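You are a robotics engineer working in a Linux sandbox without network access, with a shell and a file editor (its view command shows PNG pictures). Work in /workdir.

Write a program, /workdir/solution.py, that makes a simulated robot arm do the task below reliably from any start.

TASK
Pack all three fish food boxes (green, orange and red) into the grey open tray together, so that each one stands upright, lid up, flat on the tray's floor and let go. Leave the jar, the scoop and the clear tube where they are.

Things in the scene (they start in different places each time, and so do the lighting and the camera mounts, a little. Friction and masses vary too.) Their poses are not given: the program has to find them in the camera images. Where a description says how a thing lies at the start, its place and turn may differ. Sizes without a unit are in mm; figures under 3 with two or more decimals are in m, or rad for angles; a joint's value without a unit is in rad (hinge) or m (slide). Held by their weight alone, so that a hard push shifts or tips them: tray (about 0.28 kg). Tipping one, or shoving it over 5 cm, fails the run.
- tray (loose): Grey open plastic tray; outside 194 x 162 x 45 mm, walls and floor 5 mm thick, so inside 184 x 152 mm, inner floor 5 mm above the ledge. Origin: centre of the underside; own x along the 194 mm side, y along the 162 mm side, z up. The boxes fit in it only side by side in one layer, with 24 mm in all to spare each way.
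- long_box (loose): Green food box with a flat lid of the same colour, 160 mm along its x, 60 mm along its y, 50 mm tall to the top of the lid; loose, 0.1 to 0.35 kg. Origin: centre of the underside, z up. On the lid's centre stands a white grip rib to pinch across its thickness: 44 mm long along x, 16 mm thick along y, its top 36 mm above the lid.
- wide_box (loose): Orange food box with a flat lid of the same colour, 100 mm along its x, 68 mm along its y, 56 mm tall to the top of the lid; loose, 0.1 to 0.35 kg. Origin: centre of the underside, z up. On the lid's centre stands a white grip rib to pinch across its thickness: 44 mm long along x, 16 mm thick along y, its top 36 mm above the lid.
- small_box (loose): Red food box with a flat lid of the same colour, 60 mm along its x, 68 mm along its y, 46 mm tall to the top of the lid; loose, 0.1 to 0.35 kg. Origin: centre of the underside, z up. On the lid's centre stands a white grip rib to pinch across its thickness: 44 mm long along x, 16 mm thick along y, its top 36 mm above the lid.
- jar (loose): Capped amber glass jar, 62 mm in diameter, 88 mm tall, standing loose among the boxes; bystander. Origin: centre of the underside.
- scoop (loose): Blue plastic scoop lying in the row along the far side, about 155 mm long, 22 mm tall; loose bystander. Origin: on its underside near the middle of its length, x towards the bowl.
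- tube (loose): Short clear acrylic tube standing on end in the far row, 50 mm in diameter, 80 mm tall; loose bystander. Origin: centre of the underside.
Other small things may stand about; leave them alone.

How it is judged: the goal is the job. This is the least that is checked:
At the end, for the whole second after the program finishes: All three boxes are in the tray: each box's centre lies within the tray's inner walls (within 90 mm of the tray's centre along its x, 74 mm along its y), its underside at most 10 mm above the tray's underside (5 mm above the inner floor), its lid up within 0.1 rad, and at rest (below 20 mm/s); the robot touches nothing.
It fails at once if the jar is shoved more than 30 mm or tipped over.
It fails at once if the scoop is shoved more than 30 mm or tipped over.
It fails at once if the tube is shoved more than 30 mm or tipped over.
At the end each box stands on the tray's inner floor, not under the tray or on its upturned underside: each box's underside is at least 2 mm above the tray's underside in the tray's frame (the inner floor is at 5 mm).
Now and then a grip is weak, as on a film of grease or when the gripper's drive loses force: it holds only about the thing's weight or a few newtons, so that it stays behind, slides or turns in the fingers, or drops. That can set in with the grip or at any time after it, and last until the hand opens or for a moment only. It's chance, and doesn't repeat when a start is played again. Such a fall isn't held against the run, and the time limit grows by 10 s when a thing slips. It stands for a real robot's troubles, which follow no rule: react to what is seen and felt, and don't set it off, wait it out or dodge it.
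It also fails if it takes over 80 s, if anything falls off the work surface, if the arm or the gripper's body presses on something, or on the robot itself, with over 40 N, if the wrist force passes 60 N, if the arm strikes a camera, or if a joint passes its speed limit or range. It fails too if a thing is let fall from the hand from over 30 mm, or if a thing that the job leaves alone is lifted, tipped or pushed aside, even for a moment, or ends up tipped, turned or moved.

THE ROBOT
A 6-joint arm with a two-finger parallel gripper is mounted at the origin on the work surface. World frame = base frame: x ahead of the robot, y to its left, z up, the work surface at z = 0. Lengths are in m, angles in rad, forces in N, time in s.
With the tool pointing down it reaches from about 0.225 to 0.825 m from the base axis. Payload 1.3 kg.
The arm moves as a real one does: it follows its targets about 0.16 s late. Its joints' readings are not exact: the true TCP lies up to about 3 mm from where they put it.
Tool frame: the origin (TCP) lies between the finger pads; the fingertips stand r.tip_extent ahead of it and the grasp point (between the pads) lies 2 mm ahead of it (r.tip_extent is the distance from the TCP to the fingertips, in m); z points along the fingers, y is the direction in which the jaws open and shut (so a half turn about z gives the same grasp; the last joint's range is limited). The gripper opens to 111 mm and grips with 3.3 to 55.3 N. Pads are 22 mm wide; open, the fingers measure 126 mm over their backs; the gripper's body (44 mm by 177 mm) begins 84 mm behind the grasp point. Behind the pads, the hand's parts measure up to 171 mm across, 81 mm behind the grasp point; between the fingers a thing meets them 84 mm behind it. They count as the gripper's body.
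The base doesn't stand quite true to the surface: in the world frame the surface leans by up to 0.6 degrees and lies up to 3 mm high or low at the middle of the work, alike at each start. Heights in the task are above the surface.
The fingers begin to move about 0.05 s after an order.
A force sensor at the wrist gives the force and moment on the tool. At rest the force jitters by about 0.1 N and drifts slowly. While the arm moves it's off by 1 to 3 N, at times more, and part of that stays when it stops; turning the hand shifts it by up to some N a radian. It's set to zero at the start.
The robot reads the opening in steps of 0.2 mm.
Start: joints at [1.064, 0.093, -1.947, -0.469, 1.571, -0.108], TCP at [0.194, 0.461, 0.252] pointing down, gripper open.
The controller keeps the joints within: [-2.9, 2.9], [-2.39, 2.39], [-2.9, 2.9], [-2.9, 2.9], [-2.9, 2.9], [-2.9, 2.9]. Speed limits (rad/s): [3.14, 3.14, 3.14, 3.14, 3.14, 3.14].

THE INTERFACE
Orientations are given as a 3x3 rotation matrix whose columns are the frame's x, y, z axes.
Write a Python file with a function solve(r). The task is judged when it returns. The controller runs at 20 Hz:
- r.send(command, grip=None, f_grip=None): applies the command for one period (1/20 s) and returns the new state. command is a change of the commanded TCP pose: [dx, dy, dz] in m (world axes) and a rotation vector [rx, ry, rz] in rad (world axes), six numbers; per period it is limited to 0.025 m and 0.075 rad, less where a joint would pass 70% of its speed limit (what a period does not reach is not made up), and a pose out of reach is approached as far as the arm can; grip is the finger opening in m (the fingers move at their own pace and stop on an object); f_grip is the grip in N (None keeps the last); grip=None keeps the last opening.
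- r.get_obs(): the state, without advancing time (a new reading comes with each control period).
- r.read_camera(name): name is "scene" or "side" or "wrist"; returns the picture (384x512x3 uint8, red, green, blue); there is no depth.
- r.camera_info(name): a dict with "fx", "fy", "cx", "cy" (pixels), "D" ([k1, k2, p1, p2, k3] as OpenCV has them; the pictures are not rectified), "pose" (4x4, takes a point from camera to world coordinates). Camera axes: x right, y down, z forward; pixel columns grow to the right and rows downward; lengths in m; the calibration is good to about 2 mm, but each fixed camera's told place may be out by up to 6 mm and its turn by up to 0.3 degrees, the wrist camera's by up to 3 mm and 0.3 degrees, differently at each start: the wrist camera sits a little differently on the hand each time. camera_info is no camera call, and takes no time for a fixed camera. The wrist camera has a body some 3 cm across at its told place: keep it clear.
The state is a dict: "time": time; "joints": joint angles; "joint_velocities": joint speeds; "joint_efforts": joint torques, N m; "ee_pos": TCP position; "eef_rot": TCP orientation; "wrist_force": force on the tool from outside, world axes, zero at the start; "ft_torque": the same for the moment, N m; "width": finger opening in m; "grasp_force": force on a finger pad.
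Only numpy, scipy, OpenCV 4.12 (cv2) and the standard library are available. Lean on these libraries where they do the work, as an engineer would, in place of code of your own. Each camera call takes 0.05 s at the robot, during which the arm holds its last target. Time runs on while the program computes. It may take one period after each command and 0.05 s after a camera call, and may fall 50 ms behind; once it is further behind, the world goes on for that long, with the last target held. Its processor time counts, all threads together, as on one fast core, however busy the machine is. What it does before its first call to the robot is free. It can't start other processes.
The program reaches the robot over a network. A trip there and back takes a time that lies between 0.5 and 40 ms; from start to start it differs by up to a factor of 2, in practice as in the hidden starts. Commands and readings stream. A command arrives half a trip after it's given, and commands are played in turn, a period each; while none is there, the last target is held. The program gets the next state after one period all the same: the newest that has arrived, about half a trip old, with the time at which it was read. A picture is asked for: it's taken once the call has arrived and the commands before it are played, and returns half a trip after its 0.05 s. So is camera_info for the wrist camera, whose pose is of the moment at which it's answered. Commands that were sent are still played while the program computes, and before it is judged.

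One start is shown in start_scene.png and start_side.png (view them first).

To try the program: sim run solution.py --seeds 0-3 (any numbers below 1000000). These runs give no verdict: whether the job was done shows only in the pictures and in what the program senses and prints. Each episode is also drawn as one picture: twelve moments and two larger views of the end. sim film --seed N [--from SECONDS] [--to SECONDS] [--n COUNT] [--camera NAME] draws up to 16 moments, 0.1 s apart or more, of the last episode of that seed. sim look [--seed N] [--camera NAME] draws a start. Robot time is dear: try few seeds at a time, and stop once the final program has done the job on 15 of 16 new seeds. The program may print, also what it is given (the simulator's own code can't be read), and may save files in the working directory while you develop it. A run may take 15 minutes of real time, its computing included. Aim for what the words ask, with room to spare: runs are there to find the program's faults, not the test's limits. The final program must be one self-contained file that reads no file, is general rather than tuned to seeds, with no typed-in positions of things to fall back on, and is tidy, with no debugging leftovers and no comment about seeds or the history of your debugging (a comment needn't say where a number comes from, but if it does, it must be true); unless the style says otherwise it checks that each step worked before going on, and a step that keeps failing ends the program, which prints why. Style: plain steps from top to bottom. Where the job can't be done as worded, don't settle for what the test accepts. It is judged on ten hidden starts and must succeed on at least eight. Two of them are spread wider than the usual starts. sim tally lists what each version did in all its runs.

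View /workdir/start_scene.png

View /workdir/start_side.png

```bash
cd /workdir; ls -la; sim --help; sim run --help; sim look --help; sim film --help; nproc; python3 -c "import cv2,scipy,numpy;print(cv2.__version__,scipy.__version__,numpy.__version__)"
```

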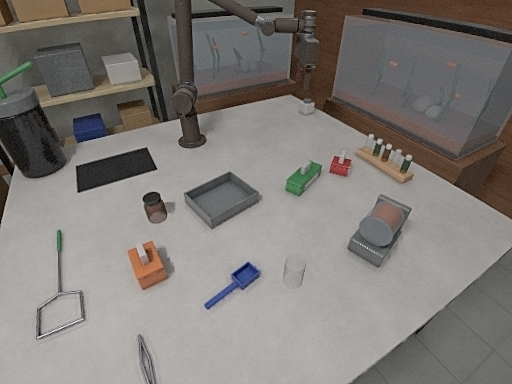

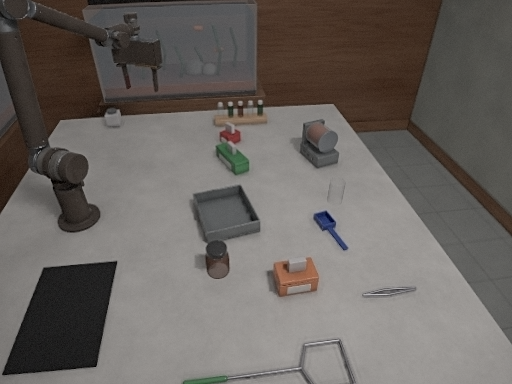

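```text
total 536
drwxr-xr-x  3 agent agent   4096 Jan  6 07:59 .
drwxr-xr-x 23 root  root    4096 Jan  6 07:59 ..
drwxr-xr-x  2 agent agent   4096 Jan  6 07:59 pics
-rw-r--r--  1 agent agent 284088 Jan  1  1970 start_scene.png
-rw-r--r--  1 agent agent 246256 Jan  1  1970 start_side.png
usage: sim [-h] {run,look,film,tally} ...

positional arguments:
  {run,look,film,tally}

options:
  -h, --help            show this help message and exit
usage: sim run [-h] [--seeds SEEDS] [--film] program

positional arguments:
  program

options:
  -h, --help     show this help message and exit
  --seeds SEEDS
  --film
usage: sim look [-h] [--seed SEED] [--camera CAMERA]

options:
  -h, --help       show this help message and exit
  --seed SEED
  --camera CAMERA
usage: sim film [-h] [--seed SEED] [--from START] [--to STOP] [--n N]
                [--camera CAMERA]

options:
  -h, --help       show this help message and exit
  --seed SEED
  --from START
  --to STOP
  --n N
  --camera CAMERA
4
4.12.0 1.16.1 2.3.5
```

```bash
cd /workdir; for s in 0 1 2 3 4 5; do sim look --seed $s; done; sim look --seed 0 --camera wrist;  ls pics
```

```text
picture: /workdir/pics/look_1.png
picture: /workdir/pics/look_2.png
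picture: /workdir/pics/look_3.png
picture: /workdir/pics/look_4.png
picture: /workdir/pics/look_5.png
picture: /workdir/pics/look_6.png
picture: /workdir/pics/look_7.png
look_1.png
look_2.png
look_3.png
look_4.png
look_5.png
look_6.png
look_7.png
```

```bash
cd /workdir; python3 -c "
import cv2,numpy as np
im=[cv2.imread(f'pics/look_{i}.png') for i in range(1,8)]
print([i.shape for i in im])
cv2.imwrite('m.png',np.vstack([np.hstack(im[:3]),np.hstack(im[3:6])]))"
```

View /workdir/m.png

View /workdir/pics/look_7.png

```text
[(384, 512, 3), (384, 512, 3), (384, 512, 3), (384, 512, 3), (384, 512, 3), (384, 512, 3), (384, 512, 3)]
```

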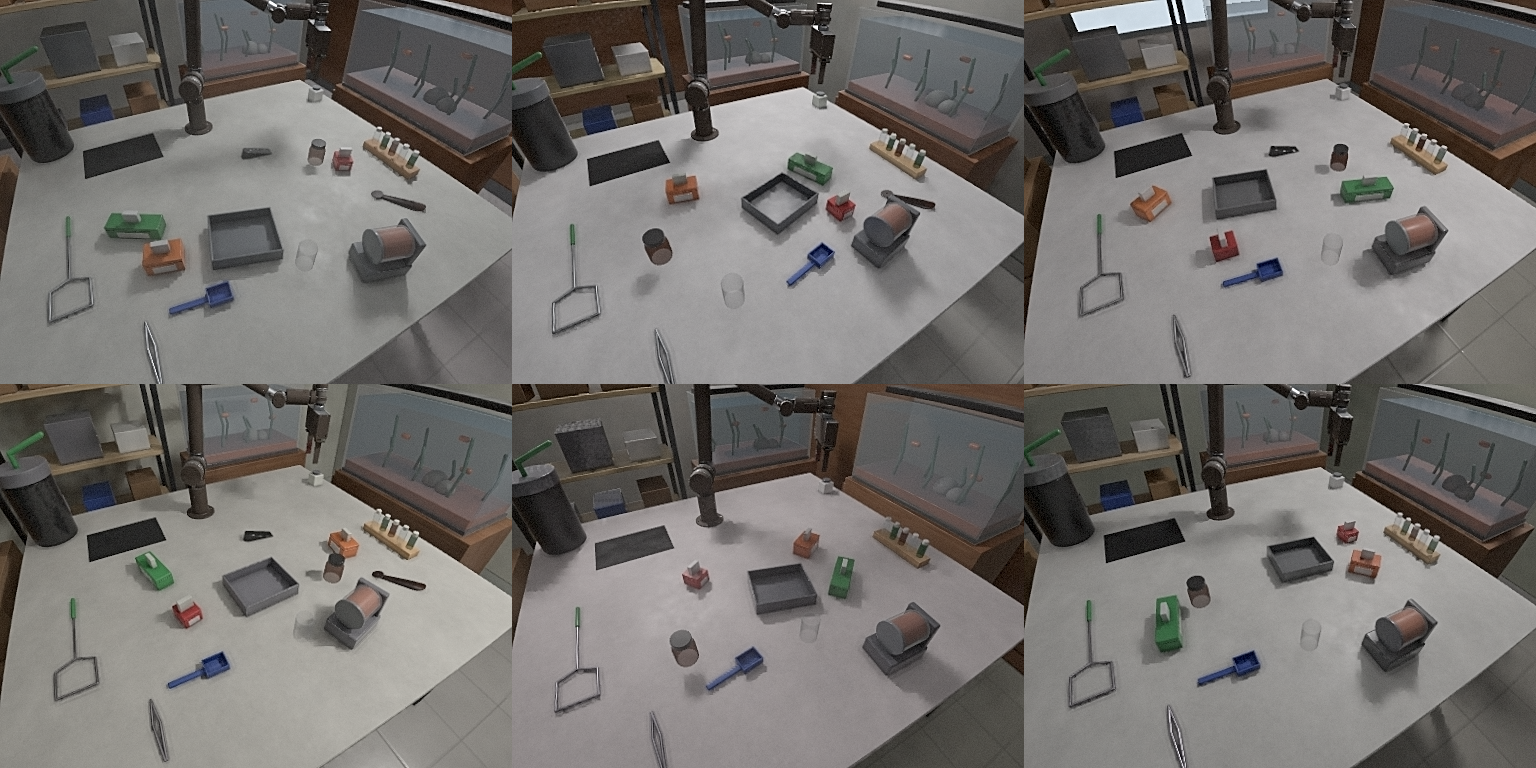

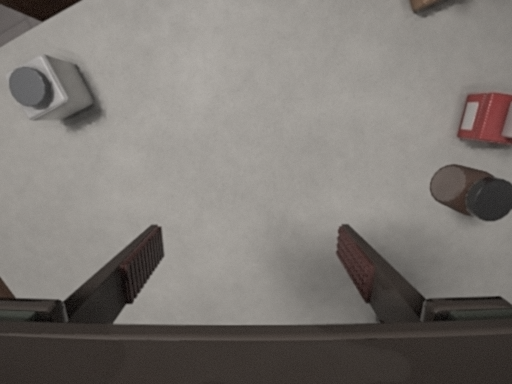

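```bash
cd /workdir; mkdir -p data; cat > probe.py <<'E'
import numpy as np, cv2, pickle, time
from scipy.spatial.transform import Rotation as Rot
def solve(r):
    np.set_printoptions(precision=4,suppress=True)
    o=r.get_obs(); print(o, r.tip_extent, [a for a in dir(r) if a[0]!='_'])
    D=[];log=[]
    def snap(n):
        im=r.read_camera(n); ci=r.camera_info(n); D.append((n,im,ci,r.get_obs())); return ci
    for n in('scene','side','wrist'): ci=snap(n); print(n,ci)
    T=np.eye(4);T[:3,:3]=o['eef_rot'];T[:3,3]=o['ee_pos']
    print(np.linalg.inv(T)@np.array(ci['pose']))
    p=np.array(o['ee_pos']);R=Rot.from_matrix(o['eef_rot'])
    R0=R
    def go(q,Q,g=None):
        nonlocal p,R
        d=np.array(q)-p; w=(Q*R.inv()).as_rotvec()
        n=int(max(np.linalg.norm(d)/0.016,np.linalg.norm(w)/0.045,4))+1
        s=np.linspace(0,1,n+1); s=3*s*s-2*s**3
        for k in np.diff(s):
            o=r.send(np.r_[d*k,w*k],grip=g); log.append(o)
        p=np.array(q);R=Q
        for i in range(10):
            o=r.send(np.zeros(6)); log.append(o); 
        print(o['time'],o['ee_pos']-p,o['joints'],o['wrist_force'],(Rot.from_matrix(o['eef_rot'])*Q.inv()).as_rotvec())
    def down(a): return Rot.from_matrix([[np.cos(a),np.sin(a),0],[np.sin(a),-np.cos(a),0],[0,0,-1]])
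    a0=np.arctan2(o['eef_rot'][1][0],o['eef_rot'][0][0]);print(a0)
    for q,a in(([.42,.28,.25],a0),([.5,0,.25],a0-.7),([.5,0,.18],a0-1.7),([.5,-.28,.25],a0-1.4)):
        go(q,down(a)); snap('wrist')
    snap('scene');snap('side')
    pickle.dump((D,log),open('data/probe_%d.pkl'%(D[0][1].sum()%100000),'wb'))
E
sim run probe.py --seeds 0-1; ls data
```

```text
seed 0: ran (7.92 s)
  peaks (forces smoothed over 0.04 s; joint_speed as a share of its limit): {'wrist_N': 3.21, 'joint_speed': 0.42}
  printed:
    {'time': 0.0, 'joints': array([ 1.0649,  0.0928, -1.9476, -0.4596,  1.575 , -0.1076]), 'joint_velocities': array([-0.0005, -0.0006,  0.0016,  0.    , -0.0003,  0.0002]), 'joint_efforts': array([ -0.0321, -16.4381,  12.0121,  -1.6257,  -0.0029,   0.0023]), 'ee_pos': array([0.1921, 0.4594, 0.2508]), 'eef_rot': array([[ 0.3878,  0.9217, -0.0086],
           [ 0.9217, -0.3879, -0.0068],
           [-0.0096, -0.0053, -0.9999]]), 'wrist_force': array([0., 0., 0.]), 'ft_torque': array([-0.0001, -0.0011,  0.0006]), 'grasp_force': 0.0, 'width': 0.111045} 0.014 ['MotionError', 'camera_info', 'get_obs', 'read_camera', 'send', 'tip_extent']
    scene {'fx': 269.08092149275956, 'fy': 269.08092149275956, 'cx': 252.9461070112484, 'cy': 197.0691716096082, 'D': array([-0.0594,  0.    ,  0.    ,  0.    ,  0.    ]), 'pose': array([[ 0.4589,  0.6238, -0.6327,  1.0996],
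           [ 0.8884, -0.3163,  0.3326, -0.2883],
           [ 0.0074, -0.7148, -0.6993,  0.6504],
           [ 0.    ,  0.    ,  0.    ,  1.    ]])}
    side {'fx': 356.9898774232999, 'fy': 356.9898774232999, 'cx': 253.83955987099117, 'cy': 191.94330774718617, 'D': array([-0.0648,  0.    ,  0.    ,  0.    ,  0.    ]), 'pose': array([[ 0.9893, -0.0837,  0.1194,  0.4185],
           [-0.1458, -0.5916,  0.7929, -0.91  ],
           [ 0.0043, -0.8018, -0.5975,  0.7178],
           [ 0.    ,  0.    ,  0.    ,  1.    ]])}
    wrist {'fx': 277.07903266013113, 'fy': 277.07903266013113, 'cx': 256.54111136631565, 'cy': 193.79590624577497, 'D': array([-0.0432,  0.    ,  0.    ,  0.    ,  0.    ]), 'pose': array([[ 0.9216, -0.3732, -0.1071,  0.2258],
           [-0.3882, -0.8895, -0.241 ,  0.524 ],
           [-0.0053,  0.2636, -0.9646,  0.4022],
           [ 0.    ,  0.    ,  0.    ,  1.    ]])}
    [[-0.0003 -0.9671 -0.2544  0.0712]
     [ 1.     -0.0003 -0.0001  0.0052]
     [ 0.     -0.2544  0.9671 -0.1521]
     [ 0.      0.      0.      1.    ]]
    1.1724863302276516
    1.6417 [0.0017 0.001  0.0021] [ 0.4803  0.1059 -1.9393 -0.485   1.5739 -0.6912] [ 0.1051 -0.0081  0.3621] [ 0.0077 -0.008  -0.0009]
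    3.1667 [0.002  0.0017 0.0018] [-0.104   0.0949 -1.9532 -0.489   1.5714 -0.5764] [ 0.3908 -0.104  -0.3414] [-0.0006 -0.0117 -0.    ]
    4.8917 [0.0027 0.001  0.0024] [-0.1025  0.2016 -2.0693 -0.7077  1.565   0.429 ] [ 0.8584 -1.2053  0.0445] [-0.0065 -0.007  -0.0041]
    6.4167 [0.0023 0.003  0.001 ] [-0.5981  0.2602 -1.7502 -0.4492  1.572  -0.3757] [ 0.4334 -0.5987 -0.3616] [-0.0045 -0.0086  0.0052]
seed 1: ran (7.95 s)
  peaks (forces smoothed over 0.04 s; joint_speed as a share of its limit): {'wrist_N': 3.21, 'joint_speed': 0.42}
  printed:
    {'time': 0.0, 'joints': array([ 1.0649,  0.0928, -1.9476, -0.4596,  1.575 , -0.1076]), 'joint_velocities': array([-0.001 , -0.0003,  0.0017,  0.0003,  0.001 ,  0.0008]), 'joint_efforts': array([ -0.0308, -16.4458,  12.015 ,  -1.6248,   0.0036,   0.0054]), 'ee_pos': array([0.1921, 0.4594, 0.2508]), 'eef_rot': array([[ 0.3879,  0.9217, -0.0086],
           [ 0.9217, -0.3879, -0.0068],
           [-0.0096, -0.0053, -0.9999]]), 'wrist_force': array([0., 0., 0.]), 'ft_torque': array([0.0124, 0.0083, 0.0047]), 'grasp_force': 0.0, 'width': 0.111045} 0.014 ['MotionError', 'camera_info', 'get_obs', 'read_camera', 'send', 'tip_extent']
    scene {'fx': 269.08092149275956, 'fy': 269.08092149275956, 'cx': 252.9461070112484, 'cy': 197.0691716096082, 'D': array([-0.0594,  0.    ,  0.    ,  0.    ,  0.    ]), 'pose': array([[ 0.4915,  0.5876, -0.6427,  1.1023],
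           [ 0.8708, -0.3219,  0.3715, -0.3095],
           [ 0.0114, -0.7423, -0.67  ,  0.6119],
           [ 0.    ,  0.    ,  0.    ,  1.    ]])}
    side {'fx': 356.9898774232999, 'fy': 356.9898774232999, 'cx': 253.83955987099117, 'cy': 191.94330774718617, 'D': array([-0.0648,  0.    ,  0.    ,  0.    ,  0.    ]), 'pose': array([[ 0.9857, -0.121 ,  0.1173,  0.4181],
           [-0.1667, -0.5962,  0.7853, -0.8958],
           [-0.0251, -0.7936, -0.6079,  0.7323],
           [ 0.    ,  0.    ,  0.    ,  1.    ]])}
    wrist {'fx': 277.07903266013113, 'fy': 277.07903266013113, 'cx': 256.54111136631565, 'cy': 193.79590624577497, 'D': array([-0.0432,  0.    ,  0.    ,  0.    ,  0.    ]), 'pose': array([[ 0.9216, -0.3732, -0.1071,  0.2258],
           [-0.3882, -0.8895, -0.241 ,  0.524 ],
           [-0.0053,  0.2636, -0.9646,  0.4022],
           [ 0.    ,  0.    ,  0.    ,  1.    ]])}
    [[-0.0003 -0.9671 -0.2544  0.0712]
     [ 1.     -0.0003 -0.0001  0.0052]
     [ 0.     -0.2544  0.9671 -0.1521]
     [ 0.      0.      0.      1.    ]]
    1.172462559036089
    1.65 [0.0018 0.001  0.0021] [ 0.4803  0.1058 -1.9393 -0.485   1.5738 -0.6912] [-0.1024  0.4022  0.0435] [ 0.0076 -0.0081 -0.0009]
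    3.175 [0.002  0.0017 0.0019] [-0.104   0.0949 -1.9532 -0.489   1.5713 -0.5764] [-0.3784  0.0367 -0.0109] [-0.0007 -0.0117 -0.    ]
    4.9083 [0.0027 0.001  0.0024] [-0.1026  0.2016 -2.0692 -0.7076  1.5651  0.429 ] [-0.8492  0.2684  0.0941] [-0.0064 -0.007  -0.0041]
    6.4333 [0.0023 0.0031 0.0009] [-0.598   0.2602 -1.7503 -0.4493  1.5721 -0.3758] [-0.5586  0.6295  0.1688] [-0.0044 -0.0086  0.0053]
seed 0 drawn, picture: /workdir/pics/film_2_0.png
seed 1 drawn, picture: /workdir/pics/film_2_1.png
2 run
probe_46468.pkl
probe_69553.pkl
```

```bash
cd /workdir; python3 -c "
import cv2,numpy as np,pickle,glob
np.set_printoptions(precision=4,suppress=True,linewidth=200)
rows=[]
for f in sorted(glob.glob('data/probe*')):
    D,log=pickle.load(open(f,'rb'))
    w=[d[1][...,::-1] for d in D if d[0]=='wrist'][1:]
    rows.append(np.hstack(w[:2]));rows.append(np.hstack(w[2:]))
    for d in D:
        if d[0]=='wrist':
            o=d[3];T=np.eye(4);T[:3,:3]=o['eef_rot'];T[:3,3]=o['ee_pos']; print((np.linalg.inv(T)@d[2]['pose'])[:3].ravel())
for o in log[:62]: print(round(o['time'],3),o['ee_pos'],o['wrist_force'],o['ft_torque'])
cv2.imwrite('m.png',np.vstack(rows))"
```

View /workdir/m.png

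View /workdir/pics/film_2_0.png

```text
[-0.0003 -0.967  -0.2547  0.0712  1.     -0.0002 -0.0001  0.0052  0.0001 -0.2547  0.967  -0.1519]
[-0.0003 -0.967  -0.2546  0.0711  1.     -0.0003 -0.0002  0.0052  0.0001 -0.2546  0.967  -0.152 ]
[-0.0003 -0.967  -0.2547  0.0712  1.     -0.0003 -0.0001  0.0052  0.0001 -0.2547  0.967  -0.152 ]
[-0.0003 -0.967  -0.2547  0.0712  1.     -0.0003 -0.0002  0.0052  0.0002 -0.2547  0.967  -0.152 ]
[-0.0003 -0.967  -0.2547  0.0712  1.     -0.0002 -0.0001  0.0052  0.0001 -0.2547  0.967  -0.1519]
[-0.0003 -0.967  -0.2547  0.0712  1.     -0.0003 -0.0001  0.0052  0.0001 -0.2547  0.967  -0.152 ]
[-0.0003 -0.967  -0.2547  0.0712  1.     -0.0002 -0.0002  0.0052  0.0001 -0.2547  0.967  -0.1519]
[-0.0003 -0.967  -0.2547  0.0712  1.     -0.0003 -0.0002  0.0052  0.0001 -0.2547  0.967  -0.1519]
[-0.0002 -0.967  -0.2547  0.0711  1.     -0.0002 -0.0001  0.0052  0.     -0.2547  0.967  -0.1519]
[-0.0003 -0.967  -0.2547  0.0712  1.     -0.0003 -0.0001  0.0052  0.0001 -0.2547  0.967  -0.1519]
0.25 [0.1922 0.4595 0.2509] [ 0.0425  0.0224 -0.2952] [-0.0058  0.0019 -0.0048]
0.3 [0.1922 0.4595 0.2509] [-0.0849 -0.0776  0.0026] [-0.0062  0.001  -0.0035]
0.35 [0.1921 0.4594 0.251 ] [-0.1953  0.2196  0.0447] [0.012  0.0056 0.002 ]
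0.4 [0.1923 0.4593 0.2518] [-1.1629  0.3979  0.0305] [0.017  0.0875 0.0023]
0.45 [0.1975 0.4575 0.254 ] [-2.2098  1.0401  0.0413] [0.0586 0.0859 0.0242]
0.5 [0.2069 0.4525 0.2559] [-0.0439  2.1727  1.7039] [ 0.0183 -0.0168  0.0041]
0.55 [0.216  0.4455 0.256 ] [-0.4391  3.0724  1.3333] [0.0309 0.0812 0.0158]
0.6 [0.2279 0.4363 0.2556] [-0.8145  1.2359 -0.0363] [ 0.0025  0.0512 -0.0038]
0.65 [0.2419 0.4259 0.2557] [-0.4423  0.5579 -1.9815] [ 0.0117  0.0478 -0.0003]
0.7 [0.2573 0.4143 0.2558] [ 0.234   0.4359 -1.9042] [0.0144 0.0315 0.0047]
0.75 [0.2739 0.4017 0.2558] [ 0.4792  1.1941 -3.1457] [0.0127 0.0382 0.0103]
0.8 [0.2912 0.3884 0.2557] [-0.7143 -0.8513  0.3673] [-0.0023  0.0089  0.0024]
0.85 [0.3089 0.3748 0.2557] [-1.0654 -0.2704 -1.2585] [ 0.0272 -0.0096  0.0069]
0.9 [0.326  0.3603 0.256 ] [-0.0822  0.6899 -0.2142] [ 0.0038 -0.005   0.0023]
0.95 [0.3424 0.3456 0.2562] [ 0.3595 -0.0985  0.4521] [-0.0275  0.0011  0.0053]
1.0 [0.3585 0.3309 0.2553] [ 0.2802 -0.6666  1.5495] [-0.0164  0.0064  0.0127]
1.05 [0.3744 0.3165 0.2548] [-1.9074 -0.3101  1.7755] [-0.0125  0.0123 -0.0019]
1.1 [0.3896 0.3034 0.2551] [-0.4839 -1.6593 -0.0668] [-0.1743 -0.119  -0.0017]
1.15 [0.4    0.2952 0.2553] [-1.2945 -0.8879 -1.6416] [ 0.0009 -0.0173 -0.0018]
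1.2 [0.4085 0.288  0.2552] [ 0.3901  0.0269 -0.7421] [ 0.0065 -0.0129 -0.0071]
1.25 [0.4152 0.2821 0.2552] [ 0.9731 -0.8782  0.0964] [-0.0731 -0.0495 -0.0014]
1.3 [0.4184 0.2803 0.255 ] [-0.0418 -0.0915  1.0801] [-0.0074 -0.0064 -0.0152]
1.35 [0.4202 0.2795 0.2546] [ 0.1662 -0.2676  0.4233] [-0.0277 -0.0146  0.0014]
1.4 [0.4211 0.2793 0.254 ] [ 0.4524 -0.0285  0.0544] [-0.0304 -0.0081  0.0117]
1.45 [0.4214 0.2797 0.2535] [ 0.4855  0.4074 -0.2327] [-0.0148  0.0196 -0.0017]
1.5 [0.4215 0.2803 0.253 ] [-0.0574 -0.1453 -0.0614] [-0.0075  0.0102 -0.0002]
1.55 [0.4215 0.2807 0.2526] [0.099  0.1609 0.1869] [-0.0069  0.0062 -0.0125]
1.6 [0.4216 0.2809 0.2524] [-0.2439  0.4026 -0.3206] [-0.0076  0.0169 -0.0025]
1.65 [0.4218 0.281  0.2521] [-0.1024  0.4022  0.0435] [-0.0137 -0.0017 -0.0018]
1.775 [0.422  0.2811 0.2518] [-0.0815  0.1498  0.0692] [-0.0109  0.0147  0.009 ]
1.825 [0.422  0.2811 0.2518] [-0.0098  0.1506  0.0696] [-0.0126  0.0228 -0.0068]
1.875 [0.422  0.2812 0.2518] [0.1081 0.1433 0.2365] [-0.0077  0.0182 -0.0095]
1.925 [0.4222 0.2812 0.2519] [ 0.1528 -0.149   0.2385] [-0.0129  0.0022  0.0094]
1.975 [0.4221 0.2817 0.252 ] [-2.5201  6.2486  0.4808] [0.5495 0.2985 0.0275]
2.025 [0.427  0.2702 0.2519] [-0.8808  0.1552 -0.7818] [-0.0074  0.006   0.0003]
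2.075 [0.4314 0.258  0.2517] [ 1.6608  0.9527 -0.0854] [-0.0026 -0.0132  0.0073]
2.125 [0.4351 0.2452 0.2516] [-1.8511  4.6091  0.0999] [0.1817 0.1106 0.0147]
2.175 [0.4407 0.228  0.2516] [ 2.6485  3.6939 -0.518 ] [0.061  0.0413 0.0075]
2.225 [0.4468 0.2091 0.2517] [ 3.4183  1.7399 -0.8409] [-0.001   0.0069  0.0117]
2.275 [0.4529 0.1893 0.2518] [2.5072 1.3442 1.7048] [ 0.0046  0.0104 -0.0069]
2.325 [0.4594 0.1682 0.2518] [0.8776 0.4162 1.2511] [-0.0112 -0.006  -0.003 ]
2.375 [0.4659 0.1467 0.2519] [-0.0614  0.7783  1.8086] [-0.0098  0.0312  0.0273]
2.425 [0.4722 0.1252 0.2519] [ 0.0326 -1.1857  0.1978] [-0.0133 -0.0459 -0.001 ]
2.475 [0.4773 0.1036 0.2518] [-0.1169 -0.3461 -0.8949] [-0.0089  0.0056  0.0041]
2.525 [0.4817 0.082  0.2518] [-1.789   1.9856  2.4659] [-0.0114  0.0361  0.0067]
2.575 [0.4864 0.0603 0.2515] [ 0.4169  2.1882 -1.0592] [-0.0194  0.0097  0.0277]
2.625 [0.4909 0.0407 0.2516] [ 0.4959 -2.084   1.9784] [-0.2439 -0.025  -0.0104]
2.675 [0.4946 0.0284 0.2519] [ 0.5896 -0.2816  2.0285] [-0.0113 -0.0143 -0.0109]
2.725 [0.4976 0.017  0.2521] [ 0.6663 -2.3355  1.3518] [-0.0157 -0.0406 -0.0029]
2.775 [0.4996 0.0086 0.2521] [-0.5767 -0.9471  1.3672] [-0.0539 -0.0153 -0.0171]
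2.825 [0.5008 0.0048 0.2522] [-0.334  -0.344   0.4121] [-0.007   0.0125  0.0036]
2.875 [0.5015 0.0025 0.2522] [-0.4013  0.053  -0.0853] [-0.055  -0.0021 -0.0004]
2.925 [0.5018 0.0016 0.2522] [-0.6477 -0.3048  0.2035] [-0.0186  0.0097  0.0005]
2.975 [0.5019 0.0015 0.252 ] [-0.8316  0.0599 -0.1712] [-0.0165  0.0157  0.0047]
3.025 [0.5019 0.0014 0.252 ] [-0.3484 -0.3002  0.0888] [-0.0161  0.0191  0.0066]
3.075 [0.502  0.0015 0.2519] [-0.5176 -0.0483 -0.0114] [-0.0034  0.0197 -0.0069]
3.125 [0.502  0.0016 0.2519] [-0.5154 -0.063   0.2409] [-0.0163  0.0031  0.0116]
3.175 [0.502  0.0017 0.2519] [-0.3784  0.0367 -0.0109] [-0.0093  0.0043  0.0003]
3.308 [0.5021 0.0017 0.2518] [-0.4329  0.2498 -0.1222] [-0.0146  0.0027 -0.0002]
3.358 [0.5021 0.0017 0.2518] [-0.6758  0.1625 -0.0398] [-0.018   0.0059  0.0101]
3.408 [0.5021 0.0017 0.2517] [-0.1619 -0.1378  0.2498] [-0.005   0.0029 -0.0021]
3.458 [0.5021 0.0017 0.2514] [-0.5455 -0.0575  0.475 ] [-0.0172  0.005   0.0138]
```

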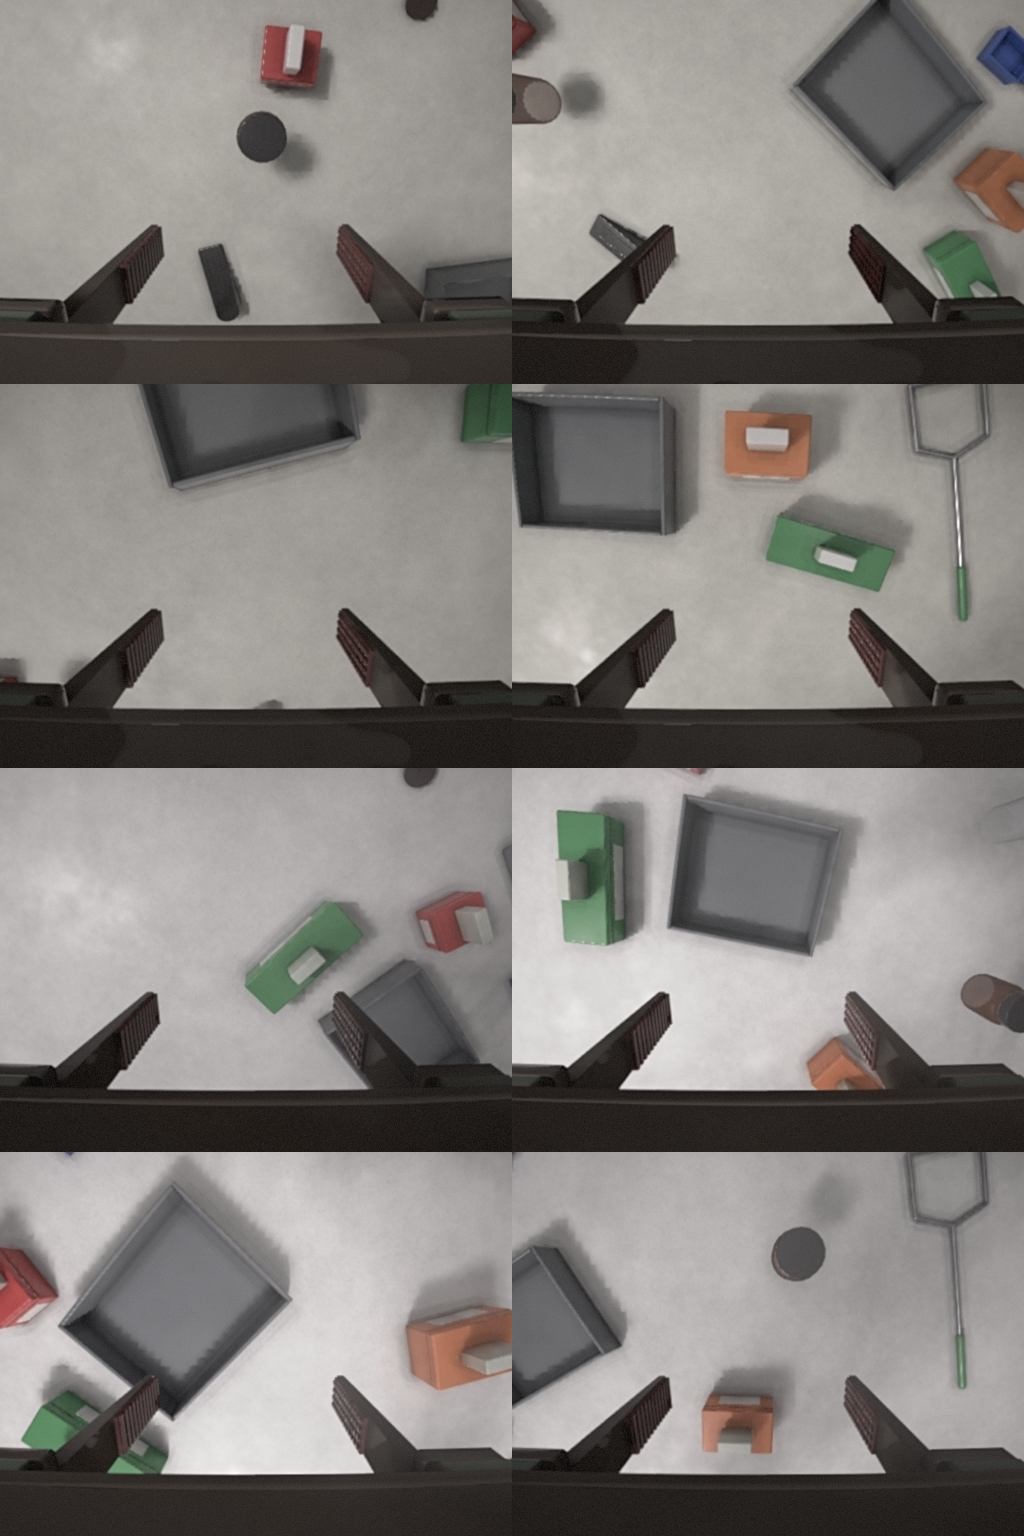

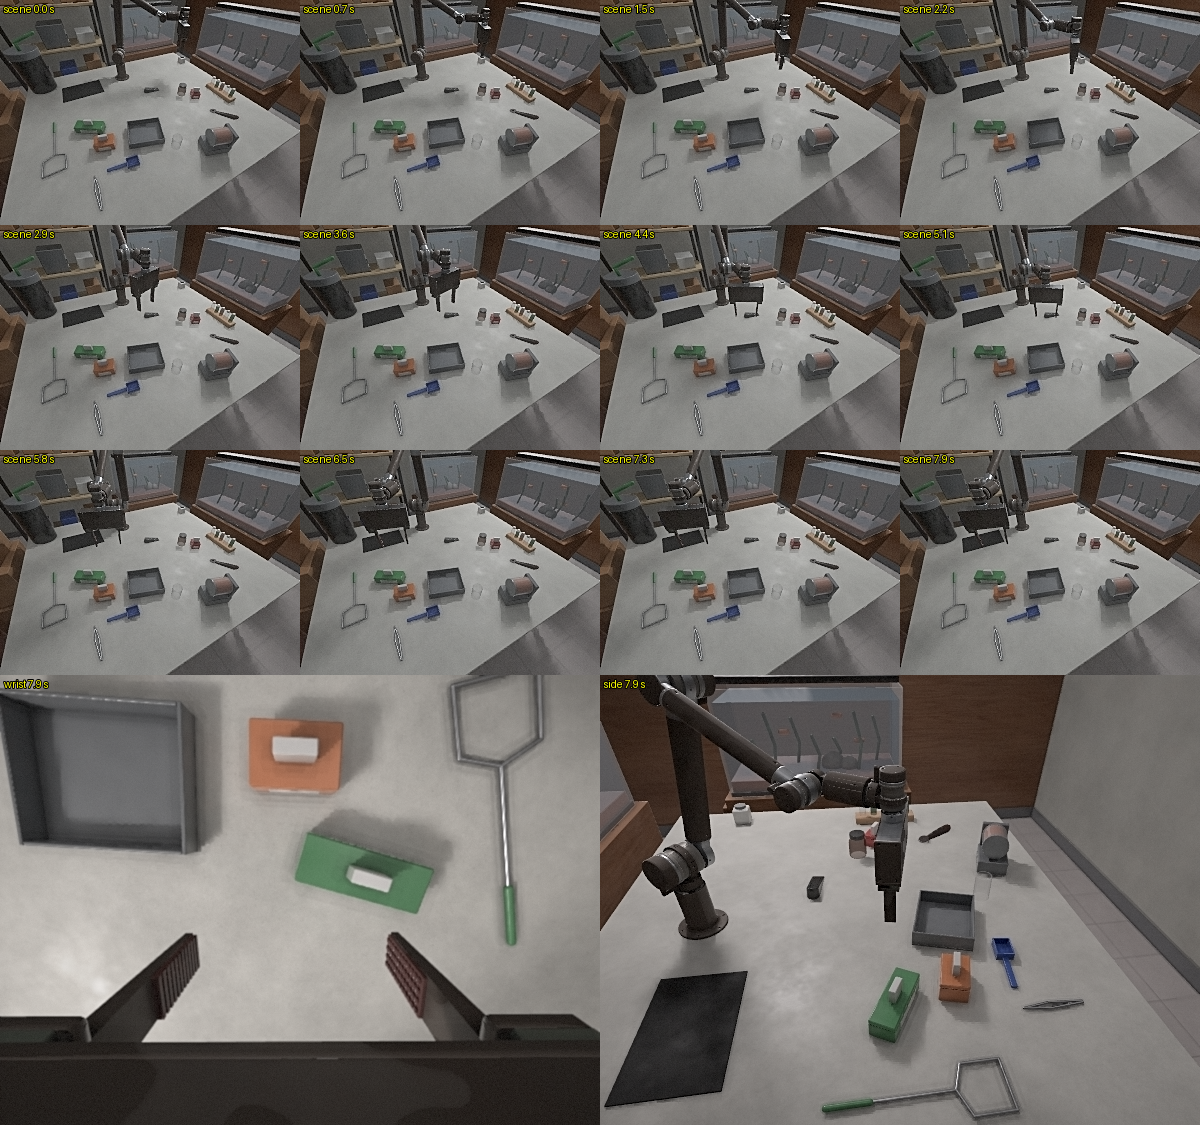

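```bash
cd /workdir; python3 -c "
import cv2,numpy as np,pickle,glob
W=[]
for f in sorted(glob.glob('data/probe*')):
    D,log=pickle.load(open(f,'rb'))
    W.append([d[1][...,::-1] for d in D if d[0]=='wrist'][1:])
z=lambda im,x,y:cv2.resize(im[y:y+200,x:x+250],None,fx=3,fy=3,interpolation=cv2.INTER_CUBIC)
cv2.imwrite('m.png',np.vstack([np.hstack([z(W[0][1],262,0),z(W[1][1],100,10)]),np.hstack([z(W[0][3],170,10),z(W[1][3],130,184)])]))"
```

View /workdir/m.png

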